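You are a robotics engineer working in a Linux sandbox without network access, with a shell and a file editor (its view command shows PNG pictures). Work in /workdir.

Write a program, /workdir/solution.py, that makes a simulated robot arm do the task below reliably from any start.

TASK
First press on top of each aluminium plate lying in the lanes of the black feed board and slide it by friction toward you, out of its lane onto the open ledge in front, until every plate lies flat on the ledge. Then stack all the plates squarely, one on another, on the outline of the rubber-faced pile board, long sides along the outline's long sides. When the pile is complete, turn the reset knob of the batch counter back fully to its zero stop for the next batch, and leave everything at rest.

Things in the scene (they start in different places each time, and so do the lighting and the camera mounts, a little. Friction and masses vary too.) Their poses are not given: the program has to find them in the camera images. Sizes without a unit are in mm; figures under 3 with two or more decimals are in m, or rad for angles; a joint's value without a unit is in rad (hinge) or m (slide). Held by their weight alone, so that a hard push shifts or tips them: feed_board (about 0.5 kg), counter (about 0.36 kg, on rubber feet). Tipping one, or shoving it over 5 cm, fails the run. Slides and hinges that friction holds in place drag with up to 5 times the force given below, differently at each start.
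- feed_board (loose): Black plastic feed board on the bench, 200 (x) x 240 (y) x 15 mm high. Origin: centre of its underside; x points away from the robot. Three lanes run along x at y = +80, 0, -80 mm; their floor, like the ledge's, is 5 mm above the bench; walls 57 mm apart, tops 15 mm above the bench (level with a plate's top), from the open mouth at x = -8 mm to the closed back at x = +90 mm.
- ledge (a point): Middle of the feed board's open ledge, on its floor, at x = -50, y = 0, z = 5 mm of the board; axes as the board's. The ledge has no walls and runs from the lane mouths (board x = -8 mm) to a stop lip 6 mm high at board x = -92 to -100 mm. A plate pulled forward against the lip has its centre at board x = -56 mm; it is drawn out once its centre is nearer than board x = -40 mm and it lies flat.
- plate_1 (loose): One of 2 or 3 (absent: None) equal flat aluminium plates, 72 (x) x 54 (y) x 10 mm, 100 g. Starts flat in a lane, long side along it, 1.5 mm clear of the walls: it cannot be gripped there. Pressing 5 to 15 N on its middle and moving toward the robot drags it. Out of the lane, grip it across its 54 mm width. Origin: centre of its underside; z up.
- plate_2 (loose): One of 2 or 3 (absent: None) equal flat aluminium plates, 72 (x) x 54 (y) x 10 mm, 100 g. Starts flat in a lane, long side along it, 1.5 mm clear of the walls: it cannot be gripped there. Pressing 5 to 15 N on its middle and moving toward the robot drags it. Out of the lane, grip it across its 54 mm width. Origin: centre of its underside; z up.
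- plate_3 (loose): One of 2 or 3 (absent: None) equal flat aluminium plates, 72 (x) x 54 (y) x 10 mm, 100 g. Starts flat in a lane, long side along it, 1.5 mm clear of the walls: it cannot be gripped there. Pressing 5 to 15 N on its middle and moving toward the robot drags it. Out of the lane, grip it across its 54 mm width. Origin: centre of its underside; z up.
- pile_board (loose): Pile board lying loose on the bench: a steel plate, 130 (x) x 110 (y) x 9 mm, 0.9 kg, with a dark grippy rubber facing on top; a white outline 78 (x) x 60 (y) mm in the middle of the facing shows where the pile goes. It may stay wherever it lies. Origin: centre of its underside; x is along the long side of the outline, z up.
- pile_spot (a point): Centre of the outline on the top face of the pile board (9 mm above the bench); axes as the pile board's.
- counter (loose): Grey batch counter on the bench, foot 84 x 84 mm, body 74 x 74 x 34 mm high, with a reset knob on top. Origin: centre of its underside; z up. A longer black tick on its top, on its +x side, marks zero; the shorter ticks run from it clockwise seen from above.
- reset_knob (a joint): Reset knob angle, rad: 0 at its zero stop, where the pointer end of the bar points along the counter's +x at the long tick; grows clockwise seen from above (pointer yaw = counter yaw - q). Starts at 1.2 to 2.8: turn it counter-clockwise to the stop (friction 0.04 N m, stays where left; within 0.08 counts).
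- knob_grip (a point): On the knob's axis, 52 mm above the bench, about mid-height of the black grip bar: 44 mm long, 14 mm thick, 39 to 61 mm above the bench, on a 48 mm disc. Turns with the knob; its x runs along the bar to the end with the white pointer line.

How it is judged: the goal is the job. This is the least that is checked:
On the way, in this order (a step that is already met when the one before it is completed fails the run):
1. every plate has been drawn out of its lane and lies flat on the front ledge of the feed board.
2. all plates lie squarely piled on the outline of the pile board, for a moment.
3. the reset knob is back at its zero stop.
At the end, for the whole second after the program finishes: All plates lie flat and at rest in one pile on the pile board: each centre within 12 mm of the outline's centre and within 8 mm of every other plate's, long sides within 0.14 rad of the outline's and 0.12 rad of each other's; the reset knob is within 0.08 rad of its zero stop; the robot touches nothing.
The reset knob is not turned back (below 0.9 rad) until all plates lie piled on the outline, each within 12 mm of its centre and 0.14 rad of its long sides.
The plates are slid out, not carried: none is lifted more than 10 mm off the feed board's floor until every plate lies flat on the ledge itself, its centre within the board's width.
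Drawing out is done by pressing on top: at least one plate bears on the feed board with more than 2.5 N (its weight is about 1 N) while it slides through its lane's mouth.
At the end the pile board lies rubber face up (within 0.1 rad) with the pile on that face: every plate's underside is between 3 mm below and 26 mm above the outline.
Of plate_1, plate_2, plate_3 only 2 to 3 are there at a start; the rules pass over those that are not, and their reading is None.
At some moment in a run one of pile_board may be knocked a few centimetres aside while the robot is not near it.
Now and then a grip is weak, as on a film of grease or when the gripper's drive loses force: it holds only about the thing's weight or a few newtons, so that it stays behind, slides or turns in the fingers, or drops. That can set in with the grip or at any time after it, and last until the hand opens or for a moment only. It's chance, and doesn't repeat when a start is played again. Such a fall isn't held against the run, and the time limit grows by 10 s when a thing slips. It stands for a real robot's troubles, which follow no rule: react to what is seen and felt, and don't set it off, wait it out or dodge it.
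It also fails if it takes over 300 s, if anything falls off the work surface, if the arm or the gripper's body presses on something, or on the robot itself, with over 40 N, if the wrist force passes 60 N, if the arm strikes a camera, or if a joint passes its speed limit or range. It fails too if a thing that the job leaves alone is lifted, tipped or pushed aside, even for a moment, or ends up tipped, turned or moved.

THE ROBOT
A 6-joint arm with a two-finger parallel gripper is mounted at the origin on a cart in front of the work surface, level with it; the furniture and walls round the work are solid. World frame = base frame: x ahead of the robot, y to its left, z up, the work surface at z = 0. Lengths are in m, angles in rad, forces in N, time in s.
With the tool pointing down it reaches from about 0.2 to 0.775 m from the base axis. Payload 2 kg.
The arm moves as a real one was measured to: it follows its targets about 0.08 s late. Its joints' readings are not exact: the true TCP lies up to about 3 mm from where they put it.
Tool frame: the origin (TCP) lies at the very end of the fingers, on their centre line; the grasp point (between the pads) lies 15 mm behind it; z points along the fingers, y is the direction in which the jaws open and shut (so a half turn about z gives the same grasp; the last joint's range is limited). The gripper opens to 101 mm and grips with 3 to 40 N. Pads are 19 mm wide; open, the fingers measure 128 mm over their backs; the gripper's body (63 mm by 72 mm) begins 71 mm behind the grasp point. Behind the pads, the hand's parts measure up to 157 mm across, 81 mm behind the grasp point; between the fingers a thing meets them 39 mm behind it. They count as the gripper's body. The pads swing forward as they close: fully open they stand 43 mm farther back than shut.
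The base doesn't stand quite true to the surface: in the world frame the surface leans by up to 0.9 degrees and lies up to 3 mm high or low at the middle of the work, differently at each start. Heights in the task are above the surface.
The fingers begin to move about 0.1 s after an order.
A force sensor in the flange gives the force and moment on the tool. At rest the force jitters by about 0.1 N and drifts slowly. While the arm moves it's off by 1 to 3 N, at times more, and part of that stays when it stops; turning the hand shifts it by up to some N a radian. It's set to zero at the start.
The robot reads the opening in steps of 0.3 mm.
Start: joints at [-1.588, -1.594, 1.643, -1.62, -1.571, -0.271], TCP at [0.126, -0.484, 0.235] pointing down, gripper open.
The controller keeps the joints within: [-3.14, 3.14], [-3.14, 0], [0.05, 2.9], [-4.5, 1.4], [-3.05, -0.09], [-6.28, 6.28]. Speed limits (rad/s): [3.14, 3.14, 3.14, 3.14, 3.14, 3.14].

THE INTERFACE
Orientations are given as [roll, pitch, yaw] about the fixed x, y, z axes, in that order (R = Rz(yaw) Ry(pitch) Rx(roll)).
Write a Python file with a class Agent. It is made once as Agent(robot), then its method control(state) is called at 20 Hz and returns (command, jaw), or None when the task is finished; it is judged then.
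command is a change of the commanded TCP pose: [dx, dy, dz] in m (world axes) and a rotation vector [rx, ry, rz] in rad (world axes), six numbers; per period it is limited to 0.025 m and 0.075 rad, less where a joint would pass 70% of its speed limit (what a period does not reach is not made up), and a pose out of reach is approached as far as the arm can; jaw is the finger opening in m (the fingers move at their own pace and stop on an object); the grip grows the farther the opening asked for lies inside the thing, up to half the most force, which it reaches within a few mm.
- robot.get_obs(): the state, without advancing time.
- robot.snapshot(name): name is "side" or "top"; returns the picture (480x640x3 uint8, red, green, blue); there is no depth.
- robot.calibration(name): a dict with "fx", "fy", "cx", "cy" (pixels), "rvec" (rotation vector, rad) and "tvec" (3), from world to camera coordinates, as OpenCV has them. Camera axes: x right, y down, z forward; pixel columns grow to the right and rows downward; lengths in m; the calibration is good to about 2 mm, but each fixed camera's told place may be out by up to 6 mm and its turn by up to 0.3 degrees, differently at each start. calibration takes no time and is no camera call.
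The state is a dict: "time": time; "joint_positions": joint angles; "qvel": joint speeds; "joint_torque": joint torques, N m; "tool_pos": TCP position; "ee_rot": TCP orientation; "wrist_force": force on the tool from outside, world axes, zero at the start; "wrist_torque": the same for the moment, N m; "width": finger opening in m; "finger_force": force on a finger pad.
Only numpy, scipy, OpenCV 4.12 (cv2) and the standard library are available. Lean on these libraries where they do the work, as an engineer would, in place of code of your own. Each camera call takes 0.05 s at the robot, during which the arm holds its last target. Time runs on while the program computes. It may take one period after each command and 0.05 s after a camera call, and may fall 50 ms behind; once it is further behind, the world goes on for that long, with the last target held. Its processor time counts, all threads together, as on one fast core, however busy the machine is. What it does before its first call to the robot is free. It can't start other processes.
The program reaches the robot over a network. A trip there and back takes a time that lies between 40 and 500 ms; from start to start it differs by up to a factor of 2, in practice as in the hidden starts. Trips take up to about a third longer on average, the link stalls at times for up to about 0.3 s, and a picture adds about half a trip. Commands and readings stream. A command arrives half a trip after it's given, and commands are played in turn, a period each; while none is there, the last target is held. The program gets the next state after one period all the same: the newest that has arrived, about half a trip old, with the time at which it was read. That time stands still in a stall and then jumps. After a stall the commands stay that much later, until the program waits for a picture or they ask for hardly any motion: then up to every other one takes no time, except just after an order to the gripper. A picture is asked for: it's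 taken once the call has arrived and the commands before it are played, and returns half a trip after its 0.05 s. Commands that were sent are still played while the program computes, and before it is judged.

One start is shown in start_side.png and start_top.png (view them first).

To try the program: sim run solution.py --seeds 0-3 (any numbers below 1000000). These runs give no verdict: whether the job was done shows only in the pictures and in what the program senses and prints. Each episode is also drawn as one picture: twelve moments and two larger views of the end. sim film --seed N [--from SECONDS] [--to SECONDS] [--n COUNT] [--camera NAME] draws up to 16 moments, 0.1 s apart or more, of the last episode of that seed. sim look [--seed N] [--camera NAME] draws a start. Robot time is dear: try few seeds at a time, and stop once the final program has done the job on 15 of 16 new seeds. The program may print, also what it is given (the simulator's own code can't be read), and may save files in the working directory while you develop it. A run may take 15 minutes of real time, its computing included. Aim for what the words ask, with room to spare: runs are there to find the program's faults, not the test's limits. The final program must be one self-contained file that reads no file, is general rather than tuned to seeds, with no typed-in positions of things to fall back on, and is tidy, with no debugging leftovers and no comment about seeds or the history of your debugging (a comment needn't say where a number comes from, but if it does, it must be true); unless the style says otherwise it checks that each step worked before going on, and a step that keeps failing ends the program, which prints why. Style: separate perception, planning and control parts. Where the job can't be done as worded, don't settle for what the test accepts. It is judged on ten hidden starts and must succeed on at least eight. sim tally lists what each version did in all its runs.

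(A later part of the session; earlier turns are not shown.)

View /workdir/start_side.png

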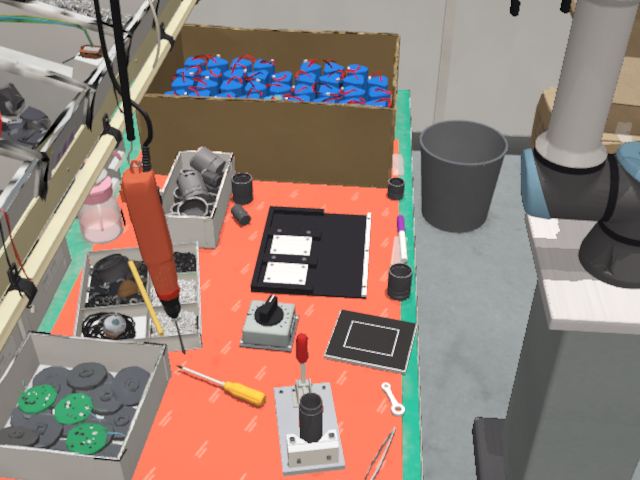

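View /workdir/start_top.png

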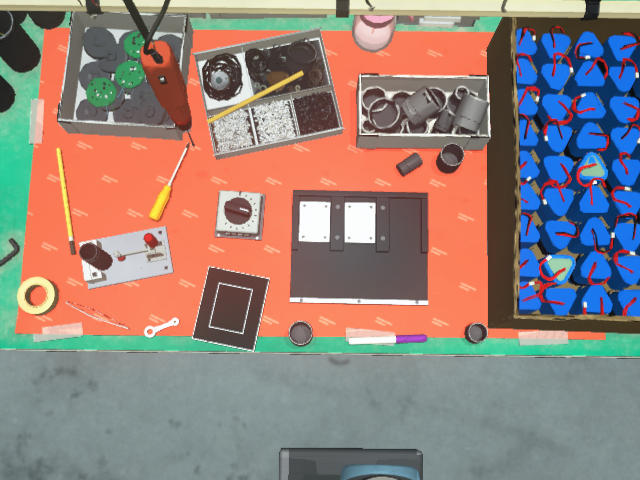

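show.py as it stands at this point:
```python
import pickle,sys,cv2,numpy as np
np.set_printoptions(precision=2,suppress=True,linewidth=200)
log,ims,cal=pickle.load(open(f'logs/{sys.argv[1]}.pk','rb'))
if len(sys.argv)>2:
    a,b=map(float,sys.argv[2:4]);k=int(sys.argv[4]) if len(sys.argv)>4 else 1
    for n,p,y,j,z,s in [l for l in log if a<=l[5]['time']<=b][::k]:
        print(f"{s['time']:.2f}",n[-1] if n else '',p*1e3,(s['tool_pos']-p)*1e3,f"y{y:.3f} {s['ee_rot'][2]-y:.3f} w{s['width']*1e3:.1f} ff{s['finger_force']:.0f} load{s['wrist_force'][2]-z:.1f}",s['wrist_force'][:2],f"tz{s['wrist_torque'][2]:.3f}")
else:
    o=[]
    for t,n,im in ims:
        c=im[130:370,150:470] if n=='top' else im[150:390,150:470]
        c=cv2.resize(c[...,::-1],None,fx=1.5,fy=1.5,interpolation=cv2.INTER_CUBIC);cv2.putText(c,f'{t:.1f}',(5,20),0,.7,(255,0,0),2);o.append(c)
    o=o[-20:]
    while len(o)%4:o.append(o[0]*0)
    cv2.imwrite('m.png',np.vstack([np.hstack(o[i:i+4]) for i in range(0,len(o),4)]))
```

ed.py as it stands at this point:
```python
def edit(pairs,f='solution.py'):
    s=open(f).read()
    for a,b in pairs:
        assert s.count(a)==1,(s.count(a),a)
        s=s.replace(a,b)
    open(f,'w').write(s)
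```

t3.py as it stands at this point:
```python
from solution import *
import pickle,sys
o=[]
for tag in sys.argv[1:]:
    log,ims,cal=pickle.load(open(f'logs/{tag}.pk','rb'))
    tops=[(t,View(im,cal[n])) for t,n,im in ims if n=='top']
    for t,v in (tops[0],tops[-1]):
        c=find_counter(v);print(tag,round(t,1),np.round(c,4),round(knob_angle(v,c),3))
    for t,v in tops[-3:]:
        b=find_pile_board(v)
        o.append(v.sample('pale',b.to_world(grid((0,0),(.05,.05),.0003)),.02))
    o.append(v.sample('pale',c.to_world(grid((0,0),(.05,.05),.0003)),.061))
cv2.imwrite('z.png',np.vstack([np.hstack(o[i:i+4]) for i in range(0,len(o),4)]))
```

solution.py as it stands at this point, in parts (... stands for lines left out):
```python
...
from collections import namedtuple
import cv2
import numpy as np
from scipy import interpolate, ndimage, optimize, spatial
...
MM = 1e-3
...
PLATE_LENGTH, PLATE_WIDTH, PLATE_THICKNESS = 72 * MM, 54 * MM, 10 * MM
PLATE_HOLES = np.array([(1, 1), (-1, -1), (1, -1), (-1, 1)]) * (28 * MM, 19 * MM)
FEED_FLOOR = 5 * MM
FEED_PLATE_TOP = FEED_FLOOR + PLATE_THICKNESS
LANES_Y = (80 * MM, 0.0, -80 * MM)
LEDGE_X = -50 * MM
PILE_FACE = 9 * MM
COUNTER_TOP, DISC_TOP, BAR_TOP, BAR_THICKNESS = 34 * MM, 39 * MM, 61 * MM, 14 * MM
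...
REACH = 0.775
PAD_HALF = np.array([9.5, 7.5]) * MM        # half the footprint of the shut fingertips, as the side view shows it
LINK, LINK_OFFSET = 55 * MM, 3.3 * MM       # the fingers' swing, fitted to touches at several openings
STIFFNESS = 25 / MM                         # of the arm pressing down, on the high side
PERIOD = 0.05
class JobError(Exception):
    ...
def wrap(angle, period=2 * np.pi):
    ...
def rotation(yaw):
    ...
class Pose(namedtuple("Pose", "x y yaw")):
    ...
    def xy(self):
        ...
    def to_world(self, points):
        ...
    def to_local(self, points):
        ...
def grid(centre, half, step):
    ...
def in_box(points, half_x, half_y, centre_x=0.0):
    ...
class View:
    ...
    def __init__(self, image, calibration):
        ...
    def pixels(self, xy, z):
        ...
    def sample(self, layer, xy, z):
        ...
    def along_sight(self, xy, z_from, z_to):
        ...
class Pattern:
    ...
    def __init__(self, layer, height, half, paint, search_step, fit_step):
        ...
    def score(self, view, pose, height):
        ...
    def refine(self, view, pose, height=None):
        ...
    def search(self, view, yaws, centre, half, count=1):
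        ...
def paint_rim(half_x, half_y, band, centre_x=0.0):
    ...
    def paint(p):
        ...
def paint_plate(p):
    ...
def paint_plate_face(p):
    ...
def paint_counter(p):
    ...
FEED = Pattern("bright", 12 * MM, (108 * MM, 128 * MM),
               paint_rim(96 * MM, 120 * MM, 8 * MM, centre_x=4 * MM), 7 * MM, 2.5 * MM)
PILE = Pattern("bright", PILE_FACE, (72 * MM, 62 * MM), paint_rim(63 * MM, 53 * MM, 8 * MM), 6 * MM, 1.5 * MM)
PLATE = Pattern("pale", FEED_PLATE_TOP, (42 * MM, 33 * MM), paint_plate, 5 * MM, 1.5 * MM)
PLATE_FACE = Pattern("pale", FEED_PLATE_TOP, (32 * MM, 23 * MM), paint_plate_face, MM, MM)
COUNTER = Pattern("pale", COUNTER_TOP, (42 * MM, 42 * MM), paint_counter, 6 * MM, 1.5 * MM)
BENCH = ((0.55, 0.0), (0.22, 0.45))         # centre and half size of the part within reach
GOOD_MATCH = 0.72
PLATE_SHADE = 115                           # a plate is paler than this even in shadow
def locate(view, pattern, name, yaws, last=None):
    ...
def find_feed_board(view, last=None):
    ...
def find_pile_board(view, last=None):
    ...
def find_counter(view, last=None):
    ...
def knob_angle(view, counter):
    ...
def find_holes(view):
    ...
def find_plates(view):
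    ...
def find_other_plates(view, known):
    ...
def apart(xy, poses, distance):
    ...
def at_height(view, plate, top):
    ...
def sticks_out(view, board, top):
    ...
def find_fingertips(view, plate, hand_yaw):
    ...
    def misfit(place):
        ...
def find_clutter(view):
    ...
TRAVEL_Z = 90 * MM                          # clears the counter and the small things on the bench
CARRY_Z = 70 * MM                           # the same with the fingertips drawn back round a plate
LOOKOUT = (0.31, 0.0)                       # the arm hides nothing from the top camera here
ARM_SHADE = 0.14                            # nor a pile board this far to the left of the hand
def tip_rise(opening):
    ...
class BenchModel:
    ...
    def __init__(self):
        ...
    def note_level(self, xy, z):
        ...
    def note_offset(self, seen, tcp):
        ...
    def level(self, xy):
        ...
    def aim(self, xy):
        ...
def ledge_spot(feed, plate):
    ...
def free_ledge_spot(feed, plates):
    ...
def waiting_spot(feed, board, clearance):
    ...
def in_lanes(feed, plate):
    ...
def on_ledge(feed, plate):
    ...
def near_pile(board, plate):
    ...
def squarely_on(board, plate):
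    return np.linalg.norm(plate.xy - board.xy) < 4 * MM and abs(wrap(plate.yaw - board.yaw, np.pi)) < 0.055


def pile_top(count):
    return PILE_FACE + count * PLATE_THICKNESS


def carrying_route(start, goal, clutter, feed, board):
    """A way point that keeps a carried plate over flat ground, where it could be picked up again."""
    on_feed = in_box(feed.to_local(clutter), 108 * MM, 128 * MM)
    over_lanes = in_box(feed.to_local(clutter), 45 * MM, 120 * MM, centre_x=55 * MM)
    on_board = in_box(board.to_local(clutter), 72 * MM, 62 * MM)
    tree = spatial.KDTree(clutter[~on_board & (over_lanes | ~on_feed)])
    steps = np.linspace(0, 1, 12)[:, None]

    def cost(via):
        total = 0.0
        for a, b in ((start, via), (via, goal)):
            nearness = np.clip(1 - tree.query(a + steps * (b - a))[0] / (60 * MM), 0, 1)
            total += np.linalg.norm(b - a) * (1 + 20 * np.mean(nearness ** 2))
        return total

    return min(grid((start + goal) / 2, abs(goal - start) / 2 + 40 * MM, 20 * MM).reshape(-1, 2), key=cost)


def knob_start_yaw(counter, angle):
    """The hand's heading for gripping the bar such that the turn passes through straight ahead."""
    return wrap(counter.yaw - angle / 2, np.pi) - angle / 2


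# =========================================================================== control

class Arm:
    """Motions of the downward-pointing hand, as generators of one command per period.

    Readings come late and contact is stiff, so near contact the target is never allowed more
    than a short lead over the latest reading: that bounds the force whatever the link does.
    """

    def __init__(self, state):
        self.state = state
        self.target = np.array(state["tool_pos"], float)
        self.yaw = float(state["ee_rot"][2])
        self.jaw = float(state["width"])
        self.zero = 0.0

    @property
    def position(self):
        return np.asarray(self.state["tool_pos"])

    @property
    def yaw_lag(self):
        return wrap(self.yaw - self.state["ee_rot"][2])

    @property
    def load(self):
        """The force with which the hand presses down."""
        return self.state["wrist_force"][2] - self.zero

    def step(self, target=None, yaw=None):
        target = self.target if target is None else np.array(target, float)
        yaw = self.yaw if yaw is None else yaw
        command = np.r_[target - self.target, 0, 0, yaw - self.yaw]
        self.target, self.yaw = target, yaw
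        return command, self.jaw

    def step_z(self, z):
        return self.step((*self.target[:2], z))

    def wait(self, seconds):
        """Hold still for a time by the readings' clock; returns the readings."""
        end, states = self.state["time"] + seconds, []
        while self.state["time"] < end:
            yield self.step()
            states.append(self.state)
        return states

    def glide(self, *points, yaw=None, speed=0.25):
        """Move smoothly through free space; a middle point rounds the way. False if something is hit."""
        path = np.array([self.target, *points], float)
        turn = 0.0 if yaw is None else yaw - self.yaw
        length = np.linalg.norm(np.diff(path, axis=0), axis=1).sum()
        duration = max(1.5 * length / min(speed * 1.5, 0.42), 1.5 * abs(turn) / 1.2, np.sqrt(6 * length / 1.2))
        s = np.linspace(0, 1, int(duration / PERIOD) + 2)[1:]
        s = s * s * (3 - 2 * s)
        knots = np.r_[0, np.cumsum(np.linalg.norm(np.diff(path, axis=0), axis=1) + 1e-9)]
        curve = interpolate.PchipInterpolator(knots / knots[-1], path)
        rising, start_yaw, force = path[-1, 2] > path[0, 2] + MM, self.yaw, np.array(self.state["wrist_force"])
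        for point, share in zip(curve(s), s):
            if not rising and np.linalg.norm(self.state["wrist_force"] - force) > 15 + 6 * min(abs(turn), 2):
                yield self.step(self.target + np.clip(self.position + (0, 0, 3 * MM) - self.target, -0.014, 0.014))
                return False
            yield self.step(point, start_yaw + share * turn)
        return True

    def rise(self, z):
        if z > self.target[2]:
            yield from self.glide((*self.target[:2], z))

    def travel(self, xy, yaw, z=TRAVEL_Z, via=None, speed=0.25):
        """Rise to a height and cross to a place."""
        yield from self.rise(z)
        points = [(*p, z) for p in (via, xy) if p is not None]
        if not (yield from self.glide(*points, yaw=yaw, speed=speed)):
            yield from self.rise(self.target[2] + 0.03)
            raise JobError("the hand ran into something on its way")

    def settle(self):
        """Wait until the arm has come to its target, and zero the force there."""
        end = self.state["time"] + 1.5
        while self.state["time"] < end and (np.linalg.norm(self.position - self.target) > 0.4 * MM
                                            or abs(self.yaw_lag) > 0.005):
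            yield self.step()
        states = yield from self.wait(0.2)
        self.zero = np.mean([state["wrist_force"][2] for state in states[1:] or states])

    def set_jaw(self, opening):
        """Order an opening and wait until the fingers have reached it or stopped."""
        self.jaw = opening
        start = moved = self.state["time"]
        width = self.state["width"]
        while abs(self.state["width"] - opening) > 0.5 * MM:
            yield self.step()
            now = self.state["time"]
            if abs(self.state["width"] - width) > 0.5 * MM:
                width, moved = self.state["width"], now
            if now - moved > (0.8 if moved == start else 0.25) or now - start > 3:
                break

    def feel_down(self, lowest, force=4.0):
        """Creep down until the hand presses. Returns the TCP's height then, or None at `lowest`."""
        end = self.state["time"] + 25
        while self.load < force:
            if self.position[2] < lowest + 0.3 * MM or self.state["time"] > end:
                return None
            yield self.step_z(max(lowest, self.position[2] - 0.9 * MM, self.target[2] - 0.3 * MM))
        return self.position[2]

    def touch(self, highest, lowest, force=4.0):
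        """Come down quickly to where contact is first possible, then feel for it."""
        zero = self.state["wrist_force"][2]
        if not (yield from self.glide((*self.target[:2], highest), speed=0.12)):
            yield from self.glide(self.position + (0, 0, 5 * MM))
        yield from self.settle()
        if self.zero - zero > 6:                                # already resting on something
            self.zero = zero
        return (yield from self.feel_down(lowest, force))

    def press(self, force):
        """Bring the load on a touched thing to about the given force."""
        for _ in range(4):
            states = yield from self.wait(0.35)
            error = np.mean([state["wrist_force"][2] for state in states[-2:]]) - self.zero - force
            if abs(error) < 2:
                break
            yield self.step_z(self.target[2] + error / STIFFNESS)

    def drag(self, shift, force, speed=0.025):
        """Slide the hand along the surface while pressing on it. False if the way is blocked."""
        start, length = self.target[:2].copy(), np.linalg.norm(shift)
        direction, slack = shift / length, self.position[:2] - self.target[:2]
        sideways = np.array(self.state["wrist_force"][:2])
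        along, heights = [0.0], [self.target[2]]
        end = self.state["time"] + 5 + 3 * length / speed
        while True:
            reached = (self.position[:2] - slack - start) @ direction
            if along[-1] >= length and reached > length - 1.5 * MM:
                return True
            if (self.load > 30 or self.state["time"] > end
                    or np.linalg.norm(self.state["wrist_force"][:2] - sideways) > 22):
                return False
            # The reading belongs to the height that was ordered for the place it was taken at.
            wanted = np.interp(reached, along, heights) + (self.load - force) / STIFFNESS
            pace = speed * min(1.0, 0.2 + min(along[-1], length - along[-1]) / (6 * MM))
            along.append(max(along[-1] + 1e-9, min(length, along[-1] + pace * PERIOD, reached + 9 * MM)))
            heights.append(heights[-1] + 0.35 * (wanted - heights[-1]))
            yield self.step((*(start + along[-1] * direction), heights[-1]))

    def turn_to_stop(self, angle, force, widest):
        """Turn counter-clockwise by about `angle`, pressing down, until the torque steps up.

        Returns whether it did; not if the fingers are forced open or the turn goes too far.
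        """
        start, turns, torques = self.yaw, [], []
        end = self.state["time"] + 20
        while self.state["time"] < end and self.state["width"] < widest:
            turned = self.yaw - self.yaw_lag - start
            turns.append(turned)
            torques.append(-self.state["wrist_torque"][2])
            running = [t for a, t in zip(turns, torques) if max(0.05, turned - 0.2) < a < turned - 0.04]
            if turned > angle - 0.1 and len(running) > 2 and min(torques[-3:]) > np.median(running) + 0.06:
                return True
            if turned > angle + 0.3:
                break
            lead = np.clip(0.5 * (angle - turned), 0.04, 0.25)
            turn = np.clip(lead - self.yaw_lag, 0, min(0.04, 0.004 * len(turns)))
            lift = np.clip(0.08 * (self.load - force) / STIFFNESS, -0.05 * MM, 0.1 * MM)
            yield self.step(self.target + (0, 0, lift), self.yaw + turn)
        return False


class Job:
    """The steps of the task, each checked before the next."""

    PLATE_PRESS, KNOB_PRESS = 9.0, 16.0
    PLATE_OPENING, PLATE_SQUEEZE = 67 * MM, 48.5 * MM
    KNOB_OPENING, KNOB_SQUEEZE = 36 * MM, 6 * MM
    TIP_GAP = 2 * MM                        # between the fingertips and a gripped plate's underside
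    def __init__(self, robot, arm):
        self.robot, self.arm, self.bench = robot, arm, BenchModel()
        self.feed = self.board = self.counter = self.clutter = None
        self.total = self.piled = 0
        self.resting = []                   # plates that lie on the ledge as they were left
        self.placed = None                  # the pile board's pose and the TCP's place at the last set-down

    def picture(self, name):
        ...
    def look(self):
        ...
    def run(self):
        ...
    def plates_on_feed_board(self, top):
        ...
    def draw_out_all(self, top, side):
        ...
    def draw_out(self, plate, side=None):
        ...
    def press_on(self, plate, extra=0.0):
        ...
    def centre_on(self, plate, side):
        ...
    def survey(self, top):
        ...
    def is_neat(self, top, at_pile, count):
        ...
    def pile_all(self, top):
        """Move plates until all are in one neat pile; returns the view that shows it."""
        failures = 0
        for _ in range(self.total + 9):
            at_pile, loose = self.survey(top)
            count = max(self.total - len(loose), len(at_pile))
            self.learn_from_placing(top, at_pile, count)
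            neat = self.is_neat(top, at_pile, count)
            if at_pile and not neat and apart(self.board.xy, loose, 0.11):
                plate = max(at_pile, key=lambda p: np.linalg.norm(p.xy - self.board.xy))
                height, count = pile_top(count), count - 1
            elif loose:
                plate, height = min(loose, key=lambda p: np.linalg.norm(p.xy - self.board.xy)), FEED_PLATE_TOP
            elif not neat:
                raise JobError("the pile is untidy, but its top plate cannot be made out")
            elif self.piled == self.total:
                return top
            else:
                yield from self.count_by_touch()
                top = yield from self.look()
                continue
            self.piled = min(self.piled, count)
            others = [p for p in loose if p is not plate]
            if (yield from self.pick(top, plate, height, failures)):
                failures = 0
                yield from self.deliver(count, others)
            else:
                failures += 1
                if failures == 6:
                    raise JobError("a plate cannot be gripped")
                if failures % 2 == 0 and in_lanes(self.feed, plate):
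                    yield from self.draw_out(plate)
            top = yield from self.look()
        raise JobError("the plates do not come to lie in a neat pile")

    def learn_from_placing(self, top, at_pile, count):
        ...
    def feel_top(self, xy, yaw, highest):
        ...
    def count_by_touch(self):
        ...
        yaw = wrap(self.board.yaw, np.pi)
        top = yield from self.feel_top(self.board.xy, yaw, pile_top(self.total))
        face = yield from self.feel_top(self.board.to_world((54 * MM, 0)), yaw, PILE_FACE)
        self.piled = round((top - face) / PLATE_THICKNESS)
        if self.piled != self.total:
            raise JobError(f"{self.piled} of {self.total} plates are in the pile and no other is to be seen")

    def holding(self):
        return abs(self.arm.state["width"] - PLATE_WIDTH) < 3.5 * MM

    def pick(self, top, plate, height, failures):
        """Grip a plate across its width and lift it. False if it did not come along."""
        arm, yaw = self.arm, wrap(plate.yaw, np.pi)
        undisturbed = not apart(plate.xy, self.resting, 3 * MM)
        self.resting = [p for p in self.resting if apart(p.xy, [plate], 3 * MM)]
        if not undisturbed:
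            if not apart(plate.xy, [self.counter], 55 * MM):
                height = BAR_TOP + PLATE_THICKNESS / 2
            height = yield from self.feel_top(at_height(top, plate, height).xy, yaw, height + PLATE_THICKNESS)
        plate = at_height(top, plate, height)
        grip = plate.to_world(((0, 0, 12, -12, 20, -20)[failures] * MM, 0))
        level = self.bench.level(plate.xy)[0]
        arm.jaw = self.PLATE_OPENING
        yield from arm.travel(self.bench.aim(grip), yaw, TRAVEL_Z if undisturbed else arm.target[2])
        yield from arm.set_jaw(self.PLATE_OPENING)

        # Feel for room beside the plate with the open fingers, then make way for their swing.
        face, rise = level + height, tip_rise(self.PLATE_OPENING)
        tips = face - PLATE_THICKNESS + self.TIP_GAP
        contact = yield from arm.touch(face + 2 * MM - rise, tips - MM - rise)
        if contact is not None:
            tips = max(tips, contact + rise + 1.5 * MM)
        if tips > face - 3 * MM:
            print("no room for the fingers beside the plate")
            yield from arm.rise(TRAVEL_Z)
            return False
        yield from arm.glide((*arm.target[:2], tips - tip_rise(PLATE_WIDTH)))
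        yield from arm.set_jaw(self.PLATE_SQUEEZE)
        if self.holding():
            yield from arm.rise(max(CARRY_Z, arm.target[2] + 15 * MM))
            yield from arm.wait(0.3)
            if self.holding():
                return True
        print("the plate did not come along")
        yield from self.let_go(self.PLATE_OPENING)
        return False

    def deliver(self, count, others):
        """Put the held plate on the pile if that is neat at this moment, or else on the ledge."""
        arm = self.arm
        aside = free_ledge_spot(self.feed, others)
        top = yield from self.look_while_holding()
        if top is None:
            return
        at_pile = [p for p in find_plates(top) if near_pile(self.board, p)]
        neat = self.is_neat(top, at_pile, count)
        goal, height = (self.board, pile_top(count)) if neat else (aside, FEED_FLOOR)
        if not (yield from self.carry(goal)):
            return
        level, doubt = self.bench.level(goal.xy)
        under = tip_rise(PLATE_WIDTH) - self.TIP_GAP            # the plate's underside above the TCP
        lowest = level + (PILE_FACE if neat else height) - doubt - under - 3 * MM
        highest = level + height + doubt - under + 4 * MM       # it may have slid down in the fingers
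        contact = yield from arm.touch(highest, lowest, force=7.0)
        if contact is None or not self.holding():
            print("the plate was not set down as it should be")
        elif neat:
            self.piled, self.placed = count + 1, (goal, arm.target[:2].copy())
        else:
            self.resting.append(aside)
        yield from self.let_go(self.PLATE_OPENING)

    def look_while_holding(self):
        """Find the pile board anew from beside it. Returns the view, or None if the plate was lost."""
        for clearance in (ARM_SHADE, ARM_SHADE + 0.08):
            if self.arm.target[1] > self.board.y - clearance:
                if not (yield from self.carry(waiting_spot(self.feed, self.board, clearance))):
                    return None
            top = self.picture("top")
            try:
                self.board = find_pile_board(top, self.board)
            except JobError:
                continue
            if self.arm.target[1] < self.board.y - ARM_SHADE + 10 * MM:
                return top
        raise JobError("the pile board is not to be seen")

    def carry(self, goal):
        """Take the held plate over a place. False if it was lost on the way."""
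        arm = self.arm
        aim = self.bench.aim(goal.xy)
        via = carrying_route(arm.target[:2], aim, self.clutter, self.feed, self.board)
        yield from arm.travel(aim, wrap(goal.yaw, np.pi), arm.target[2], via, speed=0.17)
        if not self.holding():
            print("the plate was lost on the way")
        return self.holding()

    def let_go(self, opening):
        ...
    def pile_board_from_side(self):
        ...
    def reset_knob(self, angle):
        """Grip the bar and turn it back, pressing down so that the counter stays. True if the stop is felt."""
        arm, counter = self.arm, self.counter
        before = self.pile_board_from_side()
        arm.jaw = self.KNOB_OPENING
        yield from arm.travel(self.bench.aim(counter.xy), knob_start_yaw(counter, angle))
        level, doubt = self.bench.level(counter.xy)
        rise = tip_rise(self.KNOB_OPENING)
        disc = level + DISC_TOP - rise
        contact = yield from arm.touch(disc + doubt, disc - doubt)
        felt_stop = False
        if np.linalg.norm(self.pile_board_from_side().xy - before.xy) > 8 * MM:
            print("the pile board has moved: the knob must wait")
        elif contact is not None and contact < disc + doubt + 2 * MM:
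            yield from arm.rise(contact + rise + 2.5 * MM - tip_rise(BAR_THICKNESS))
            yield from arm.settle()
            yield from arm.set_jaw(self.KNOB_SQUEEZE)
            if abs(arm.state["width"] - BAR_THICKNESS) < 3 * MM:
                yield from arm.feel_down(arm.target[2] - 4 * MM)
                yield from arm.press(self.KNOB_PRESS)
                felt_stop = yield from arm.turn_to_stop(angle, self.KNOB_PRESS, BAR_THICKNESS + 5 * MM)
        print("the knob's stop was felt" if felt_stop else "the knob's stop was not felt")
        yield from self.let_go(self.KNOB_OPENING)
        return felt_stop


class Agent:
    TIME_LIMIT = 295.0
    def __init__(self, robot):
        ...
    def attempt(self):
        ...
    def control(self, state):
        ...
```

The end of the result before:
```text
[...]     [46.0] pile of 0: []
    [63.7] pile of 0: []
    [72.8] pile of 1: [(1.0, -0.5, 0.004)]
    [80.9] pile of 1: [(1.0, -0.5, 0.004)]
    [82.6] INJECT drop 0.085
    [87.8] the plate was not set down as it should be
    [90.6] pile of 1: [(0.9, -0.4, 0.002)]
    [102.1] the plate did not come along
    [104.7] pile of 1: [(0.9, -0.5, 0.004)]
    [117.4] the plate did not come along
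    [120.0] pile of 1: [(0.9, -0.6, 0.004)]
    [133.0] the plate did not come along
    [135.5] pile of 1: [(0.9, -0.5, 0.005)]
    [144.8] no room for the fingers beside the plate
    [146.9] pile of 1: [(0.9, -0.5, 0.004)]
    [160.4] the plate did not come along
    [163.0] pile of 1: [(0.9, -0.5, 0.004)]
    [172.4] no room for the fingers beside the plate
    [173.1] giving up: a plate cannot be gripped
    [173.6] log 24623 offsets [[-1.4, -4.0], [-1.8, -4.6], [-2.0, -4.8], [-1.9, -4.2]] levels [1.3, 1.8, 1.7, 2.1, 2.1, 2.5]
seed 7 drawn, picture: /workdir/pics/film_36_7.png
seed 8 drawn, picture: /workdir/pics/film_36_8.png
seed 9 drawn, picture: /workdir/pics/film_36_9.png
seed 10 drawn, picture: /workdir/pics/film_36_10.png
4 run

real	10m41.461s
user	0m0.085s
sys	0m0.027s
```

```bash
cd /workdir; python3 - <<'E'
import pickle,cv2,numpy as np
o=[]
for tag,ts in (('79414',(48.8,84.6,155.6)),('15090',(42.8,114.5)),('59268',(45.8,144.9)),('24623',(46,90.6,163))):
    log,ims,cal=pickle.load(open(f'logs/{tag}.pk','rb'))
    for T in ts:
        t,n,im=min([i for i in ims if i[1]=='top'],key=lambda i:abs(i[0]-T))
        c=cv2.resize(im[140:360,170:390,::-1],None,fx=2.2,fy=2.2,interpolation=cv2.INTER_CUBIC);cv2.putText(c,f'{tag} {t:.1f}',(5,20),0,.7,(255,0,0),2);o.append(c)
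while len(o)%4:o.append(o[0]*0)
cv2.imwrite('m.png',np.vstack([np.hstack(o[i:i+4]) for i in range(0,len(o),4)]))
E
python3 show.py 15090 48 56 5; python3 show.py 24623 95 102.5 5
```

View /workdir/m.png

```text
48.01 feel_down [484.56 184.6   22.8 ] [-0.01  0.    0.9 ] y0.136 -0.000 w-0.0 ff0 load0.5 [6.4  1.29] tz-0.071
48.24 feel_down [484.56 184.6   22.06] [-0.01  0.    0.9 ] y0.136 -0.000 w-0.0 ff0 load-0.1 [6.34 1.3 ] tz-0.069
48.50 feel_down [484.56 184.6   21.25] [-0.02 -0.    0.9 ] y0.136 -0.000 w-0.0 ff0 load0.2 [6.31 1.31] tz-0.063
48.75 feel_down [484.56 184.6   20.44] [-0.01  0.    0.9 ] y0.136 -0.000 w-0.0 ff0 load-0.0 [6.11 1.06] tz-0.071
49.01 feel_down [484.56 184.6   19.6 ] [-0.02  0.    0.9 ] y0.136 -0.000 w-0.0 ff0 load-0.0 [6.16 0.4 ] tz-0.042
49.26 feel_down [484.56 184.6   18.79] [-0.01  0.    0.9 ] y0.136 0.000 w-0.0 ff0 load0.3 [5.91 1.09] tz-0.053
49.50 feel_down [484.56 184.6   18.01] [-0.01 -0.    0.9 ] y0.136 -0.000 w-0.0 ff0 load0.0 [6.25 1.3 ] tz-0.046
49.76 feel_down [484.56 184.6   17.21] [-0.01  0.    0.9 ] y0.136 -0.000 w-0.0 ff0 load-0.1 [6.29 1.46] tz-0.060
50.01 feel_down [484.56 184.6   16.4 ] [-0.01  0.    0.9 ] y0.136 0.000 w-0.0 ff0 load-0.2 [6.28 1.08] tz-0.070
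50.25 feel_down [484.56 184.6   15.84] [-0.02  0.    0.9 ] y0.136 0.000 w-0.0 ff0 load0.0 [6.24 1.05] tz-0.087
50.51 feel_down [484.56 184.6   15.1 ] [-0.01 -0.    0.9 ] y0.136 -0.000 w-0.0 ff0 load0.2 [6.34 1.1 ] tz-0.058
50.75 feel_down [484.56 184.6   14.37] [-0.   0.   0.9] y0.136 0.000 w-0.0 ff0 load0.1 [6.17 1.16] tz-0.061
51.00 feel_down [484.56 184.6   13.59] [-0.02  0.    0.9 ] y0.136 0.000 w-0.0 ff0 load-0.3 [6.18 0.71] tz-0.053
51.26 feel_down [484.56 184.6   12.76] [-0.01  0.    0.9 ] y0.136 -0.000 w-0.0 ff0 load-0.1 [6.14 0.86] tz-0.072
51.51 feel_down [484.56 184.6   11.94] [-0.01  0.    0.9 ] y0.136 0.000 w-0.0 ff0 load-0.1 [6.22 0.83] tz-0.066
51.75 feel_down [484.56 184.6   11.16] [-0.01  0.    0.9 ] y0.136 0.000 w-0.0 ff0 load-0.2 [6.6  1.14] tz-0.062
52.01 feel_down [484.56 184.6   10.33] [-0.02  0.    0.9 ] y0.136 -0.000 w-0.0 ff0 load0.2 [6.08 1.11] tz-0.060
52.26 glide [484.56 184.6   15.92] [ 0.31  0.04 -5.  ] y0.136 0.000 w0.0 ff6 load12.2 [3.17 0.26] tz-0.054
52.50 set_jaw [485.22 184.92  16.99] [-0.75 -0.33 -2.69] y0.136 -0.000 w-0.0 ff0 load-0.1 [7.09 1.58] tz-0.080
52.74 set_jaw [485.22 184.92  16.99] [ 0.01 -0.    0.03] y0.136 0.000 w15.6 ff0 load-0.5 [6.   0.75] tz-0.062
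52.99 set_jaw [485.22 184.92  16.99] [-0.01 -0.    0.  ] y0.136 -0.000 w47.4 ff0 load-0.3 [6.15 0.85] tz-0.064
53.25 glide [485.22 184.92   9.9 ] [-0.01 -0.    7.1 ] y0.136 -0.000 w67.0 ff0 load-0.5 [6.19 0.99] tz-0.067
53.51 settle [485.22 184.92  -1.04] [ 0.11  0.02 12.55] y0.136 0.000 w67.0 ff0 load0.7 [6.18 1.49] tz-0.076
53.76 wait [485.22 184.92  -1.04] [-0.18 -0.03  0.07] y0.136 -0.000 w67.0 ff0 load-0.2 [6.26 0.32] tz-0.067
54.00 feel_down [485.22 184.92  -1.34] [-0.02 -0.    0.3 ] y0.136 -0.000 w67.0 ff0 load0.0 [5.8  0.69] tz-0.075
54.24 feel_down [485.22 184.92  -2.04] [0.01 0.   0.9 ] y0.136 -0.000 w67.0 ff0 load0.3 [6.54 0.71] tz-0.057
54.51 feel_down [485.22 184.92  -2.91] [-0.   0.   0.9] y0.136 -0.000 w67.0 ff0 load-0.2 [6.49 1.05] tz-0.077
54.75 feel_down [485.22 184.92  -3.78] [-0.02 -0.    0.9 ] y0.136 -0.000 w67.0 ff0 load-0.2 [6.29 1.02] tz-0.066
55.00 feel_down [485.22 184.92  -4.61] [-0.03 -0.    0.9 ] y0.136 -0.000 w67.0 ff0 load0.2 [6.09 0.79] tz-0.058
55.26 glide [485.22 184.92   0.27] [ 0.08  0.01 -4.53] y0.136 0.000 w67.0 ff5 load9.5 [ 2.29 -0.45] tz0.097
55.50 glide [485.22 184.92  42.5 ] [ -0.26  -0.04 -44.31] y0.136 -0.000 w67.0 ff0 load-1.5 [6.4  1.62] tz-0.054
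55.75 glide [485.22 184.92  84.74] [ -0.04  -0.01 -49.06] y0.136 -0.000 w67.0 ff0 load-0.7 [6.94 0.52] tz-0.058
56.00 glide [477.06 176.3   90.  ] [ 8.42  8.66 -9.51] y0.129 0.006 w67.0 ff0 load0.7 [6.24 1.58] tz-0.066
95.03 feel_down [596.45 231.98  28.44] [-0.02  0.    0.9 ] y0.109 0.000 w-0.0 ff0 load-0.1 [ 1.52 -2.29] tz0.086
95.26 feel_down [596.45 231.98  27.68] [-0.03 -0.    0.9 ] y0.109 0.000 w-0.0 ff0 load-0.0 [ 1.46 -1.9 ] tz0.087
95.53 feel_down [596.45 231.98  26.94] [0.02 0.   0.9 ] y0.109 0.000 w-0.0 ff1 load1.4 [ 1.43 -2.22] tz0.088
95.78 glide [596.45 231.98  30.06] [ 0.2  -0.01 -2.66] y0.109 -0.000 w-0.0 ff3 load4.9 [ 0.52 -2.68] tz0.086
96.00 glide [594.36 230.77  33.45] [ 2.14  1.14 -5.32] y0.109 -0.000 w-0.0 ff0 load-0.4 [ 1.12 -1.77] tz0.068
96.28 set_jaw [594.36 230.77  33.45] [0.45 0.26 0.03] y0.109 0.000 w10.2 ff0 load0.0 [ 0.86 -2.27] tz0.071
96.53 set_jaw [594.36 230.77  33.45] [-0.02 -0.    0.01] y0.109 -0.000 w43.2 ff0 load-0.2 [ 1.04 -2.05] tz0.068
96.78 glide [594.36 230.77  29.88] [-0.02  0.    3.58] y0.109 0.000 w67.0 ff0 load-0.4 [ 1.19 -1.87] tz0.084
97.03 glide [594.36 230.77  15.43] [ 0.15  0.04 15.99] y0.109 0.000 w67.0 ff0 load0.3 [ 0.97 -2.19] tz0.075
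97.28 settle [594.36 230.77  15.43] [-0.16 -0.03  0.91] y0.109 -0.000 w67.0 ff0 load-0.8 [ 1.24 -2.33] tz0.080
97.53 feel_down [594.36 230.77  15.13] [-0.03  0.    0.29] y0.109 0.000 w67.0 ff0 load0.1 [ 1.55 -2.53] tz0.087
97.78 feel_down [594.36 230.77  14.4 ] [-0.    0.01  0.9 ] y0.109 0.000 w67.0 ff0 load0.5 [ 1.55 -2.57] tz0.098
98.03 feel_down [594.36 230.77  13.56] [-0.02  0.    0.9 ] y0.109 0.000 w67.0 ff0 load0.4 [ 1.2  -2.43] tz0.073
98.18 feel_down [594.36 230.77  12.88] [-0.03  0.    0.9 ] y0.109 0.000 w67.0 ff0 load-0.2 [ 1.12 -2.15] tz0.080
98.53 feel_down [594.36 230.77  12.44] [-0.02  0.    0.9 ] y0.109 0.000 w67.0 ff0 load0.4 [ 1.03 -2.01] tz0.080
98.78 feel_down [594.36 230.77  11.59] [-0.04  0.    0.9 ] y0.109 0.000 w67.0 ff0 load-0.1 [ 1.78 -2.24] tz0.117
99.02 feel_down [594.36 230.77  10.85] [-0.03  0.    0.9 ] y0.109 0.000 w67.0 ff0 load-0.3 [ 1.73 -2.45] tz0.083
99.28 feel_down [594.36 230.77  10.11] [-0.03 -0.01  0.9 ] y0.109 0.000 w67.0 ff0 load-0.4 [ 1.08 -2.47] tz0.089
99.52 feel_down [594.36 230.77   9.41] [-0.02  0.    0.9 ] y0.109 0.000 w67.0 ff0 load-0.8 [ 0.9  -2.31] tz0.074
99.78 feel_down [594.36 230.77   8.6 ] [-0.04  0.    0.9 ] y0.109 0.000 w67.0 ff0 load-0.2 [ 1.15 -2.77] tz0.102
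100.03 feel_down [594.36 230.77   7.84] [-0.03  0.    0.9 ] y0.109 0.000 w67.0 ff0 load-0.0 [ 0.83 -2.47] tz0.076
100.28 feel_down [594.36 230.77   7.12] [-0.02 -0.    0.9 ] y0.109 -0.000 w67.0 ff0 load-0.2 [ 0.98 -2.61] tz0.086
100.53 feel_down [594.36 230.77   6.39] [-0.02 -0.    0.9 ] y0.109 -0.000 w67.0 ff0 load-0.1 [ 1.03 -2.44] tz0.083
100.78 feel_down [594.36 230.77   5.63] [-0.03  0.    0.9 ] y0.109 0.000 w67.0 ff0 load0.2 [ 1.37 -2.76] tz0.099
101.03 feel_down [594.36 230.77   4.87] [-0.03 -0.01  0.9 ] y0.109 -0.000 w67.0 ff0 load0.0 [ 1.19 -2.32] tz0.081
101.27 feel_down [594.36 230.77   4.43] [-0.02  0.    0.64] y0.109 0.000 w67.0 ff0 load0.0 [ 1.06 -2.88] tz0.085
101.53 glide [594.36 230.77   9.51] [-0.04 -0.   -5.08] y0.109 0.000 w67.0 ff0 load0.2 [ 1.08 -2.75] tz0.103
101.78 set_jaw [594.36 230.77  10.45] [-0.13 -0.02 -3.06] y0.109 -0.000 w67.0 ff0 load-1.1 [ 0.64 -2.24] tz0.077
102.03 set_jaw [594.36 230.77  10.45] [-0.01  0.02  0.04] y0.109 0.000 w52.5 ff0 load-0.9 [ 1.   -2.76] tz0.071
102.28 set_jaw [594.36 230.77  10.45] [-0.03  0.    0.  ] y0.109 0.000 w48.6 ff0 load-0.6 [ 0.87 -2.34] tz0.068
```

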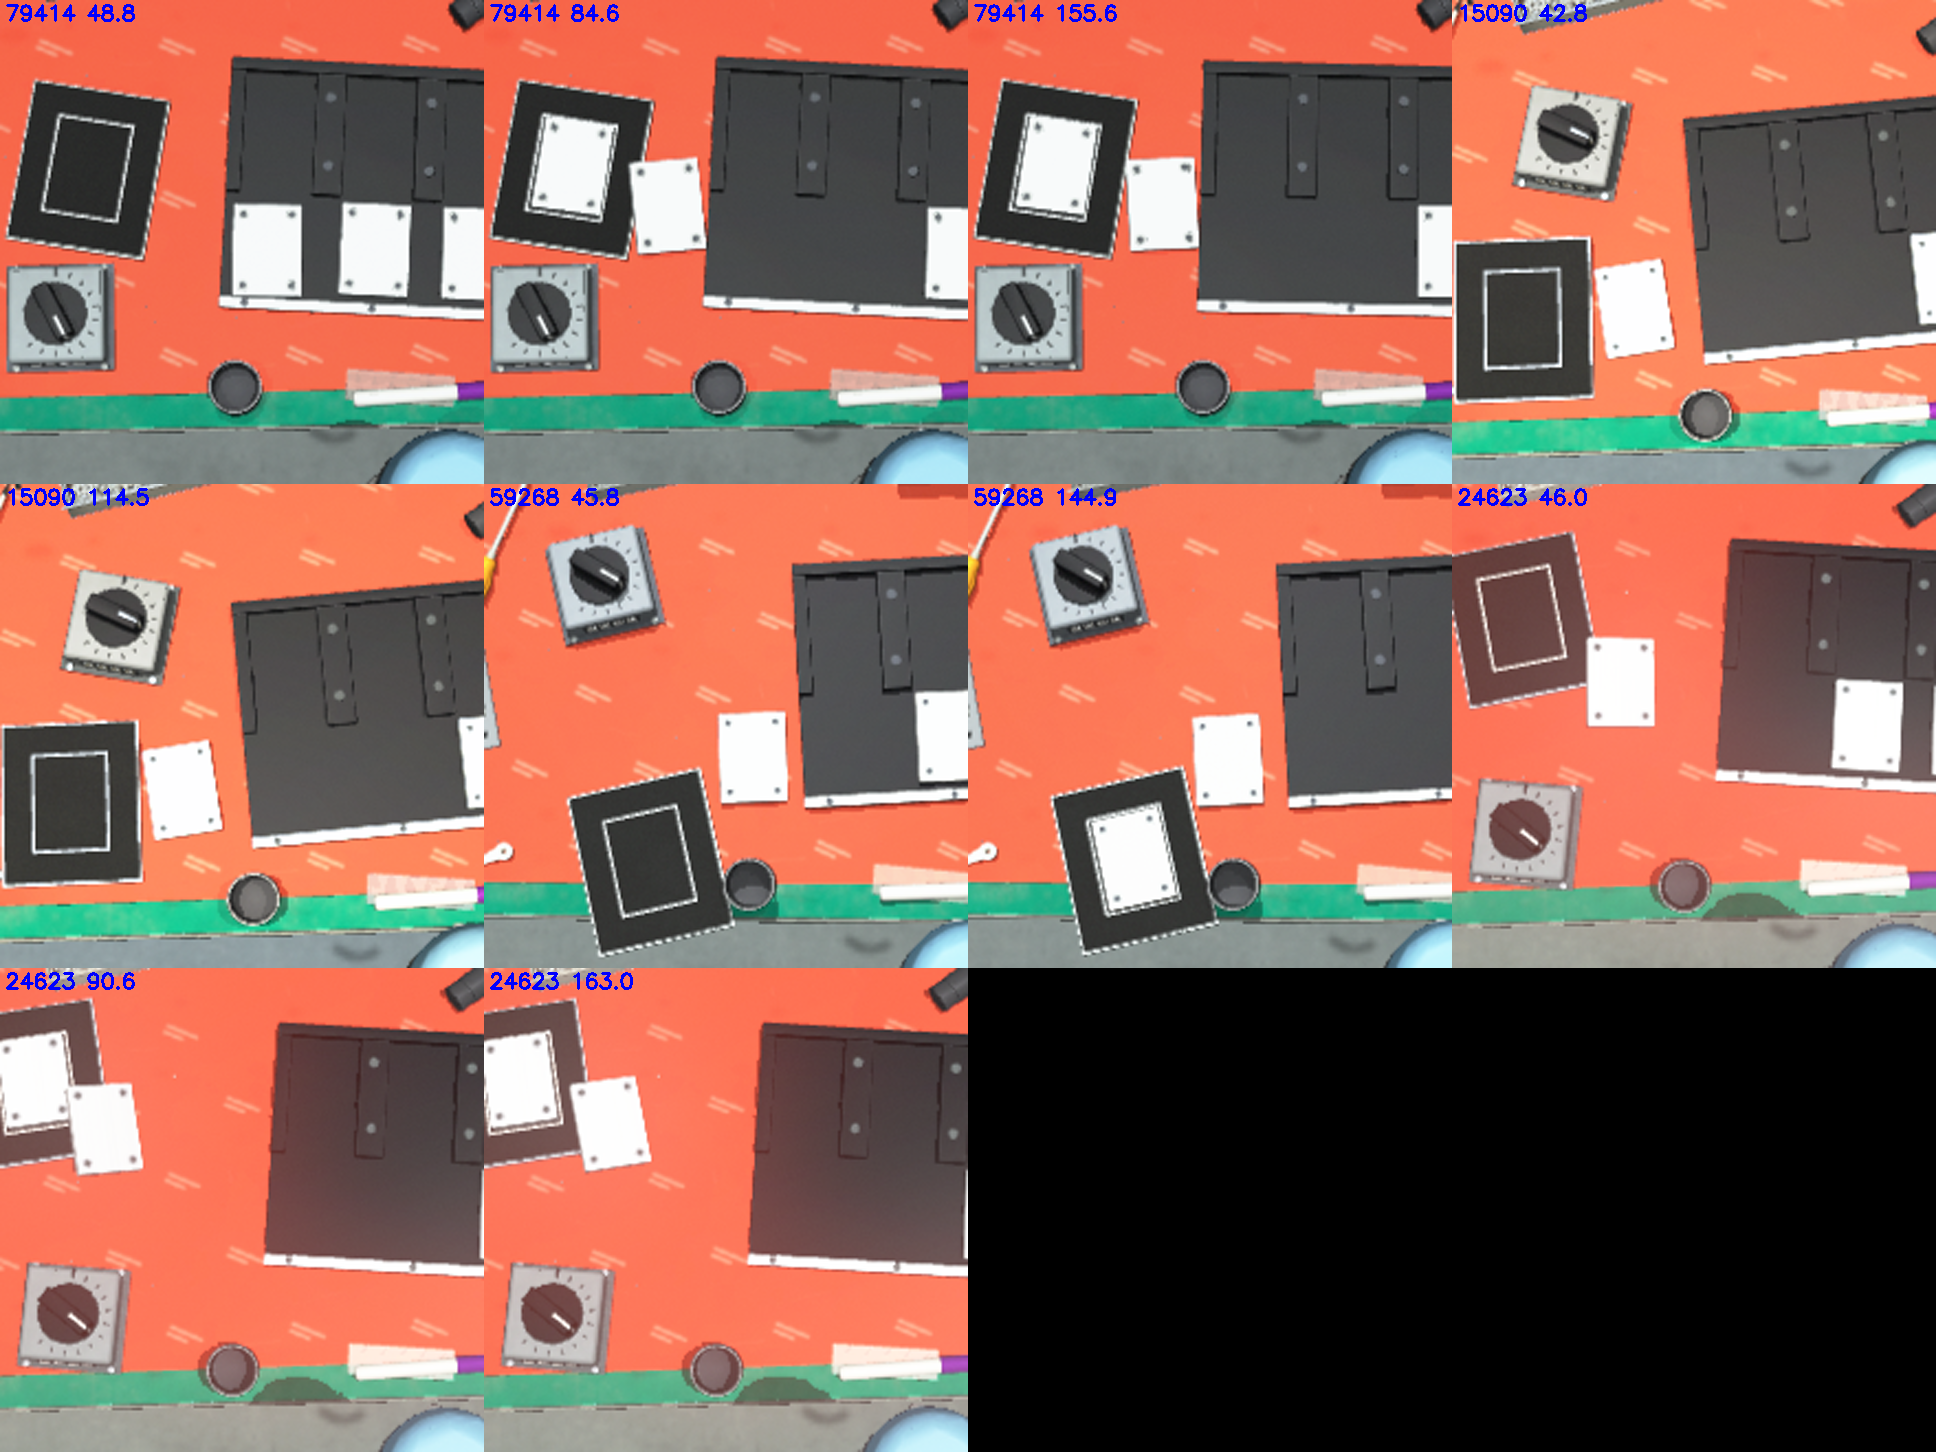

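```bash
cd /workdir; python3 - <<'E'
from ed import edit
s=open('solution.py').read()
def between(a,b): i=s.index(a); return s[i:s.index(b,i)]
edit([
('''def carrying_route(''','''class Grip(namedtuple("Grip", "span turn shift")):
    """A way to hold a plate: the size gripped, and the hand's turn and its shift along the gripped edges."""

    @property
    def opening(self):
        return self.span + 13 * MM

    def hand(self, plate):
        turned = plate._replace(yaw=plate.yaw + self.turn)
        return Pose(*turned.to_world((self.shift, 0)), turned.yaw)


USUAL_GRIP = Grip(PLATE_WIDTH, 0.0, 0.0)
GRIPS = ([Grip(PLATE_WIDTH, 0.0, shift * MM) for shift in (0, 10, -10, 20, -20)]
         + [Grip(PLATE_LENGTH, np.pi / 2, shift * MM) for shift in (0, 10, -10)])


class Terrain:
    """Heights of what a stray plate may rest on and of what may be in the fingers' way."""

    def __init__(self, feed, board, counter, piled, plates, clutter):
        walls = [(Pose(*feed.to_world((46 * MM, y)), feed.yaw), 54 * MM, half)
                 for y, half in np.array([(114, 6), (40, 11.5), (-40, 11.5), (-114, 6)]) * MM]
        walls.append((Pose(*feed.to_world((95 * MM, 0)), feed.yaw), 5 * MM, 120 * MM))
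        self.blocks = [(*wall, FEED_PLATE_TOP) for wall in walls] + [
            (feed, 100 * MM, 120 * MM, FEED_FLOOR),
            (Pose(*feed.to_world((-96 * MM, 0)), feed.yaw), 4 * MM, 120 * MM, FEED_FLOOR + 6 * MM),
            (board, 65 * MM, 55 * MM, PILE_FACE),
            (board, PLATE_LENGTH / 2, PLATE_WIDTH / 2, pile_top(piled)),
            (counter, 37 * MM, 37 * MM, COUNTER_TOP),
            (counter, 15 * MM, 15 * MM, BAR_TOP)]
        self.blocks += [(p, PLATE_LENGTH / 2, PLATE_WIDTH / 2, self.height(p.xy) + PLATE_THICKNESS) for p in plates]
        self.unknown = clutter[self.height(clutter, margin=12 * MM) == 0]

    def height(self, points, margin=0.0):
        return np.max([z * in_box(pose.to_local(points), half_x + margin, half_y + margin)
                       for pose, half_x, half_y, z in self.blocks], 0)

    def rest(self, plate):
        """The height of a plate's top at its centre and its slopes, if it lies as low as it can."""
        under = grid((0, 0), (34 * MM, 26 * MM), 2 * MM).reshape(-1, 2)
        plane = optimize.linprog((1, 0, 0), -np.c_[np.ones(len(under)), under],
                                 -self.height(plate.to_world(under)), bounds=(None, None)).x
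        return plane[0] + PLATE_THICKNESS, plane[1:]

    def choose_grip(self, plate, failed):
        """The grip that gets most of the pads onto the plate, and how far its lower edge lies below its centre."""
        top, slopes = self.rest(plate)
        unknown = self.unknown[~in_box(plate.to_local(self.unknown), 46 * MM, 37 * MM)]
        options = []
        for grip in GRIPS:
            hand = grip.hand(plate)
            edges = plate.to_local(hand.to_world([(0, grip.span / 2), (0, -grip.span / 2)]))
            dip = -(edges @ slopes).min()
            sweep = grid((0, grip.span / 2 + 11 * MM), (12 * MM, 8 * MM), 2 * MM)
            ground = self.height(hand.to_world([sweep, -sweep])).max()
            bite = min(top - dip - ground, PLATE_THICKNESS)
            crowded = in_box(hand.to_local(unknown), 15 * MM, grip.opening / 2 + 20 * MM).any()
            cost = 2 * MM * bool(grip.turn) + 0.1 * abs(grip.shift) + 5 * MM * failed.count(grip) + 8 * MM * crowded
            options.append((bite - cost, grip, dip))
        return max(options)[1:]


def carrying_route('''),
('''    PLATE_OPENING, PLATE_SQUEEZE = 67 * MM, 48.5 * MM
''','''    PLATE_SQUEEZE = 5.5 * MM                # little, as fingers that close on nothing swing farther down
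'''),
('KNOB_OPENING, KNOB_SQUEEZE = 36 * MM, 6 * MM','KNOB_OPENING, KNOB_SQUEEZE = 36 * MM, 8 * MM'),
('set_jaw(self.KNOB_SQUEEZE)','set_jaw(BAR_THICKNESS - self.KNOB_SQUEEZE)'),
('''        failures = 0
        for _ in range(self.total + 9):''','''        failures = 0
        for _ in range(self.total + 12):'''),
('''                height, count = pile_top(count), count - 1
''','''                count -= 1
'''),
('plate, height = min(loose, key=lambda p: np.linalg.norm(p.xy - self.board.xy)), FEED_PLATE_TOP','plate = min(loose, key=lambda p: np.linalg.norm(p.xy - self.board.xy))'),
('''            if (yield from self.pick(top, plate, height, failures)):
                failures = 0
''','''            terrain = Terrain(self.feed, self.board, self.counter, count, others, self.clutter)
            if (yield from self.pick(top, plate, terrain)):
                failures, self.failed_grips = 0, []
'''),
('''        self.placed = None                  #''','''        self.grip, self.failed_grips = USUAL_GRIP, []
        self.placed = None                  #'''),
(between('    def holding(','    def look_while_holding'),'''    def holding(self):
        return abs(self.arm.state["width"] - self.grip.span) < 3.5 * MM

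    def pick(self, top, plate, terrain):
        """Grip a plate and lift it. False if it did not come along."""
        arm = self.arm
        undisturbed = not apart(plate.xy, self.resting, 3 * MM) and on_ledge(self.feed, plate)
        self.resting = [p for p in self.resting if apart(p.xy, [plate], 3 * MM)]
        if undisturbed:
            self.grip, edge, z = USUAL_GRIP, FEED_PLATE_TOP, TRAVEL_Z
        else:
            height, slopes = terrain.rest(plate)
            plate = at_height(top, plate, height)
            self.grip, dip = terrain.choose_grip(plate, self.failed_grips)
            felt = yield from self.feel_top(plate.xy, wrap(self.grip.hand(plate).yaw, np.pi), height + 8 * MM)
            edge, z = felt - abs(slopes) @ PAD_HALF - dip, arm.target[2] + 5 * MM
            print(f"a stray plate is gripped across {self.grip.span / MM:.0f} mm")
        grip, hand = self.grip, self.grip.hand(plate)
        self.shift = grip.shift * np.cos(hand.yaw - wrap(hand.yaw, np.pi))
        arm.jaw = grip.opening
        yield from arm.travel(self.bench.aim(hand.xy), wrap(hand.yaw, np.pi), z)
        yield from arm.set_jaw(grip.opening)

        # Feel for room beside the plate with the open fingers, then make way for their swing.
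        level, rise = self.bench.level(plate.xy)[0], tip_rise(grip.opening)
        tips = level + edge - PLATE_THICKNESS + self.TIP_GAP
        highest = level + (edge if undisturbed else felt + abs(dip)) + 2 * MM
        contact = yield from arm.touch(highest - rise, tips - MM - rise)
        if contact is not None:
            tips = max(tips, contact + rise + 1.5 * MM)
        if tips < level + edge - 2 * MM:
            yield from arm.glide((*arm.target[:2], tips - tip_rise(grip.span)))
            yield from arm.set_jaw(grip.span - self.PLATE_SQUEEZE)
        if self.holding():
            yield from arm.rise(max(CARRY_Z + tip_rise(PLATE_WIDTH) - tip_rise(grip.span), arm.target[2] + 15 * MM))
            yield from arm.wait(0.3)
            if self.holding():
                return True
            print("the plate slipped out of the fingers")
        else:
            print("the fingers found no hold on the plate")
            self.failed_grips.append(grip)
        yield from self.let_go(grip.opening)
        return False

    def deliver(self, count, others):
        """Put the held plate on the pile if that is neat at this moment, or else on the ledge."""
        arm = self.arm
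        top = yield from self.look_while_holding()
        if top is None:
            return
        neat = self.is_neat(top, [p for p in find_plates(top) if near_pile(self.board, p)], count)
        goal, height = (self.board, pile_top(count)) if neat else (free_ledge_spot(self.feed, others), FEED_FLOOR)
        if not (yield from self.carry(goal)):
            return
        level, doubt = self.bench.level(goal.xy)
        under = tip_rise(self.grip.span) - self.TIP_GAP         # the plate's underside above the TCP
        highest = level + height + doubt - under + 4 * MM       # it may have slid down in the fingers
        lowest = level + min(height, PILE_FACE) - doubt - under - 3 * MM
        contact = yield from arm.touch(highest, lowest, force=7.0)
        if contact is None or not self.holding():
            print("the plate was not set down as it should be")
        elif neat:
            self.piled = count + 1
            self.placed = (goal, arm.target[:2].copy()) if self.grip == USUAL_GRIP else None
        else:
            self.resting.append(goal)
        yield from self.let_go(self.grip.span + 9 * MM)

'''),
(between('''        aim = self.bench.aim(goal.xy)''','''        if not self.holding():
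            print("the plate was lost'''),'''        yaw = arm.yaw + wrap(goal.yaw + self.grip.turn - arm.yaw, np.pi)
        aim = self.bench.aim(goal._replace(yaw=yaw).to_world((self.shift, 0)))
        via = carrying_route(arm.target[:2], aim, self.clutter, self.feed, self.board)
        yield from arm.travel(aim, yaw, arm.target[2], via, speed=0.17)
'''),
('''        self.grip, self.failed_grips = USUAL_GRIP, []
''','''        self.grip, self.failed_grips = USUAL_GRIP, []
        self.shift = 0.0                    # of the hand from the held plate's centre, along the hand's x
'''),
])
E
cat > t5.py <<'E'
from solution import *
import pickle,time
for tag,ts in (('79414',(48.8,84.6,155.6)),('15090',(42.8,)),('59268',(45.8,144.9)),('24623',(46,90.6,163)),('4427',(43,))):
    log,ims,cal=pickle.load(open(f'logs/{tag}.pk','rb'))
    for T in ts:
        t,n,im=min([i for i in ims if i[1]=='top'],key=lambda i:abs(i[0]-T));v=View(im,cal['top'])
        f,b,c=find_feed_board(v),find_pile_board(v),find_counter(v);P=find_plates(v)
        at=[p for p in P if np.linalg.norm(p.xy-b.xy)<.005];L=[p for p in P if p not in at];p=min(L,key=lambda p:np.linalg.norm(p.xy-b.xy))
        t0=time.time();T_=Terrain(f,b,c,len(at),[q for q in L if q is not p],find_clutter(v));h,sl=T_.rest(p);p=at_height(v,p,h);g=T_.choose_grip(p,[])
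        print(tag,T,len(P),round(np.linalg.norm(p.xy-b.xy),3),round(h,4),sl.round(2),g,T_.choose_grip(p,[g[0]])[0],round(time.time()-t0,2))
E
python3 t5.py
```

```text
79414 48.8 3 0.157 0.015 [0. 0.] (Grip(span=0.054, turn=0.0, shift=0.0), np.float64(-0.0)) Grip(span=0.054, turn=0.0, shift=0.01) 0.08
79414 84.6 3 0.083 0.0173 [-0.02 -0.06] (Grip(span=0.07200000000000001, turn=1.5707963267948966, shift=0.0), np.float64(0.0005853658536585791)) Grip(span=0.07200000000000001, turn=1.5707963267948966, shift=0.01) 0.04
79414 155.6 3 0.09 0.0125 [-0.   0.1] (Grip(span=0.07200000000000001, turn=1.5707963267948966, shift=0.0), np.float64(2.870592992329067e-20)) Grip(span=0.07200000000000001, turn=1.5707963267948966, shift=0.01) 0.04
15090 42.8 2 0.089 0.01 [0. 0.] (Grip(span=0.07200000000000001, turn=1.5707963267948966, shift=0.0), np.float64(-0.0)) Grip(span=0.07200000000000001, turn=1.5707963267948966, shift=0.01) 0.04
59268 45.8 3 0.117 0.01 [0. 0.] (Grip(span=0.07200000000000001, turn=1.5707963267948966, shift=0.0), np.float64(-0.0)) Grip(span=0.07200000000000001, turn=1.5707963267948966, shift=0.01) 0.06
59268 144.9 3 0.11 0.01 [0. 0.] (Grip(span=0.054, turn=0.0, shift=-0.01), np.float64(-0.0)) Grip(span=0.07200000000000001, turn=1.5707963267948966, shift=0.0) 0.05
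24623 46 3 0.099 0.0153 [-0.  -0.2] (Grip(span=0.07200000000000001, turn=1.5707963267948966, shift=0.0), np.float64(2.982282634413296e-18)) Grip(span=0.054, turn=0.0, shift=0.02) 0.06
24623 90.6 3 0.071 0.0197 [-0.   -0.36] (Grip(span=0.07200000000000001, turn=1.5707963267948966, shift=0.0), np.float64(3.2425816779447092e-18)) Grip(span=0.07200000000000001, turn=1.5707963267948966, shift=-0.01) 0.04
24623 163 3 0.083 0.0158 [-0.   -0.23] (Grip(span=0.07200000000000001, turn=1.5707963267948966, shift=0.0), np.float64(0.00039803439803440005)) Grip(span=0.07200000000000001, turn=1.5707963267948966, shift=0.01) 0.04
4427 43 2 0.015 0.019 [0. 0.] (Grip(span=0.054, turn=0.0, shift=0.0), np.float64(-0.0)) Grip(span=0.054, turn=0.0, shift=0.01) 0.06
```

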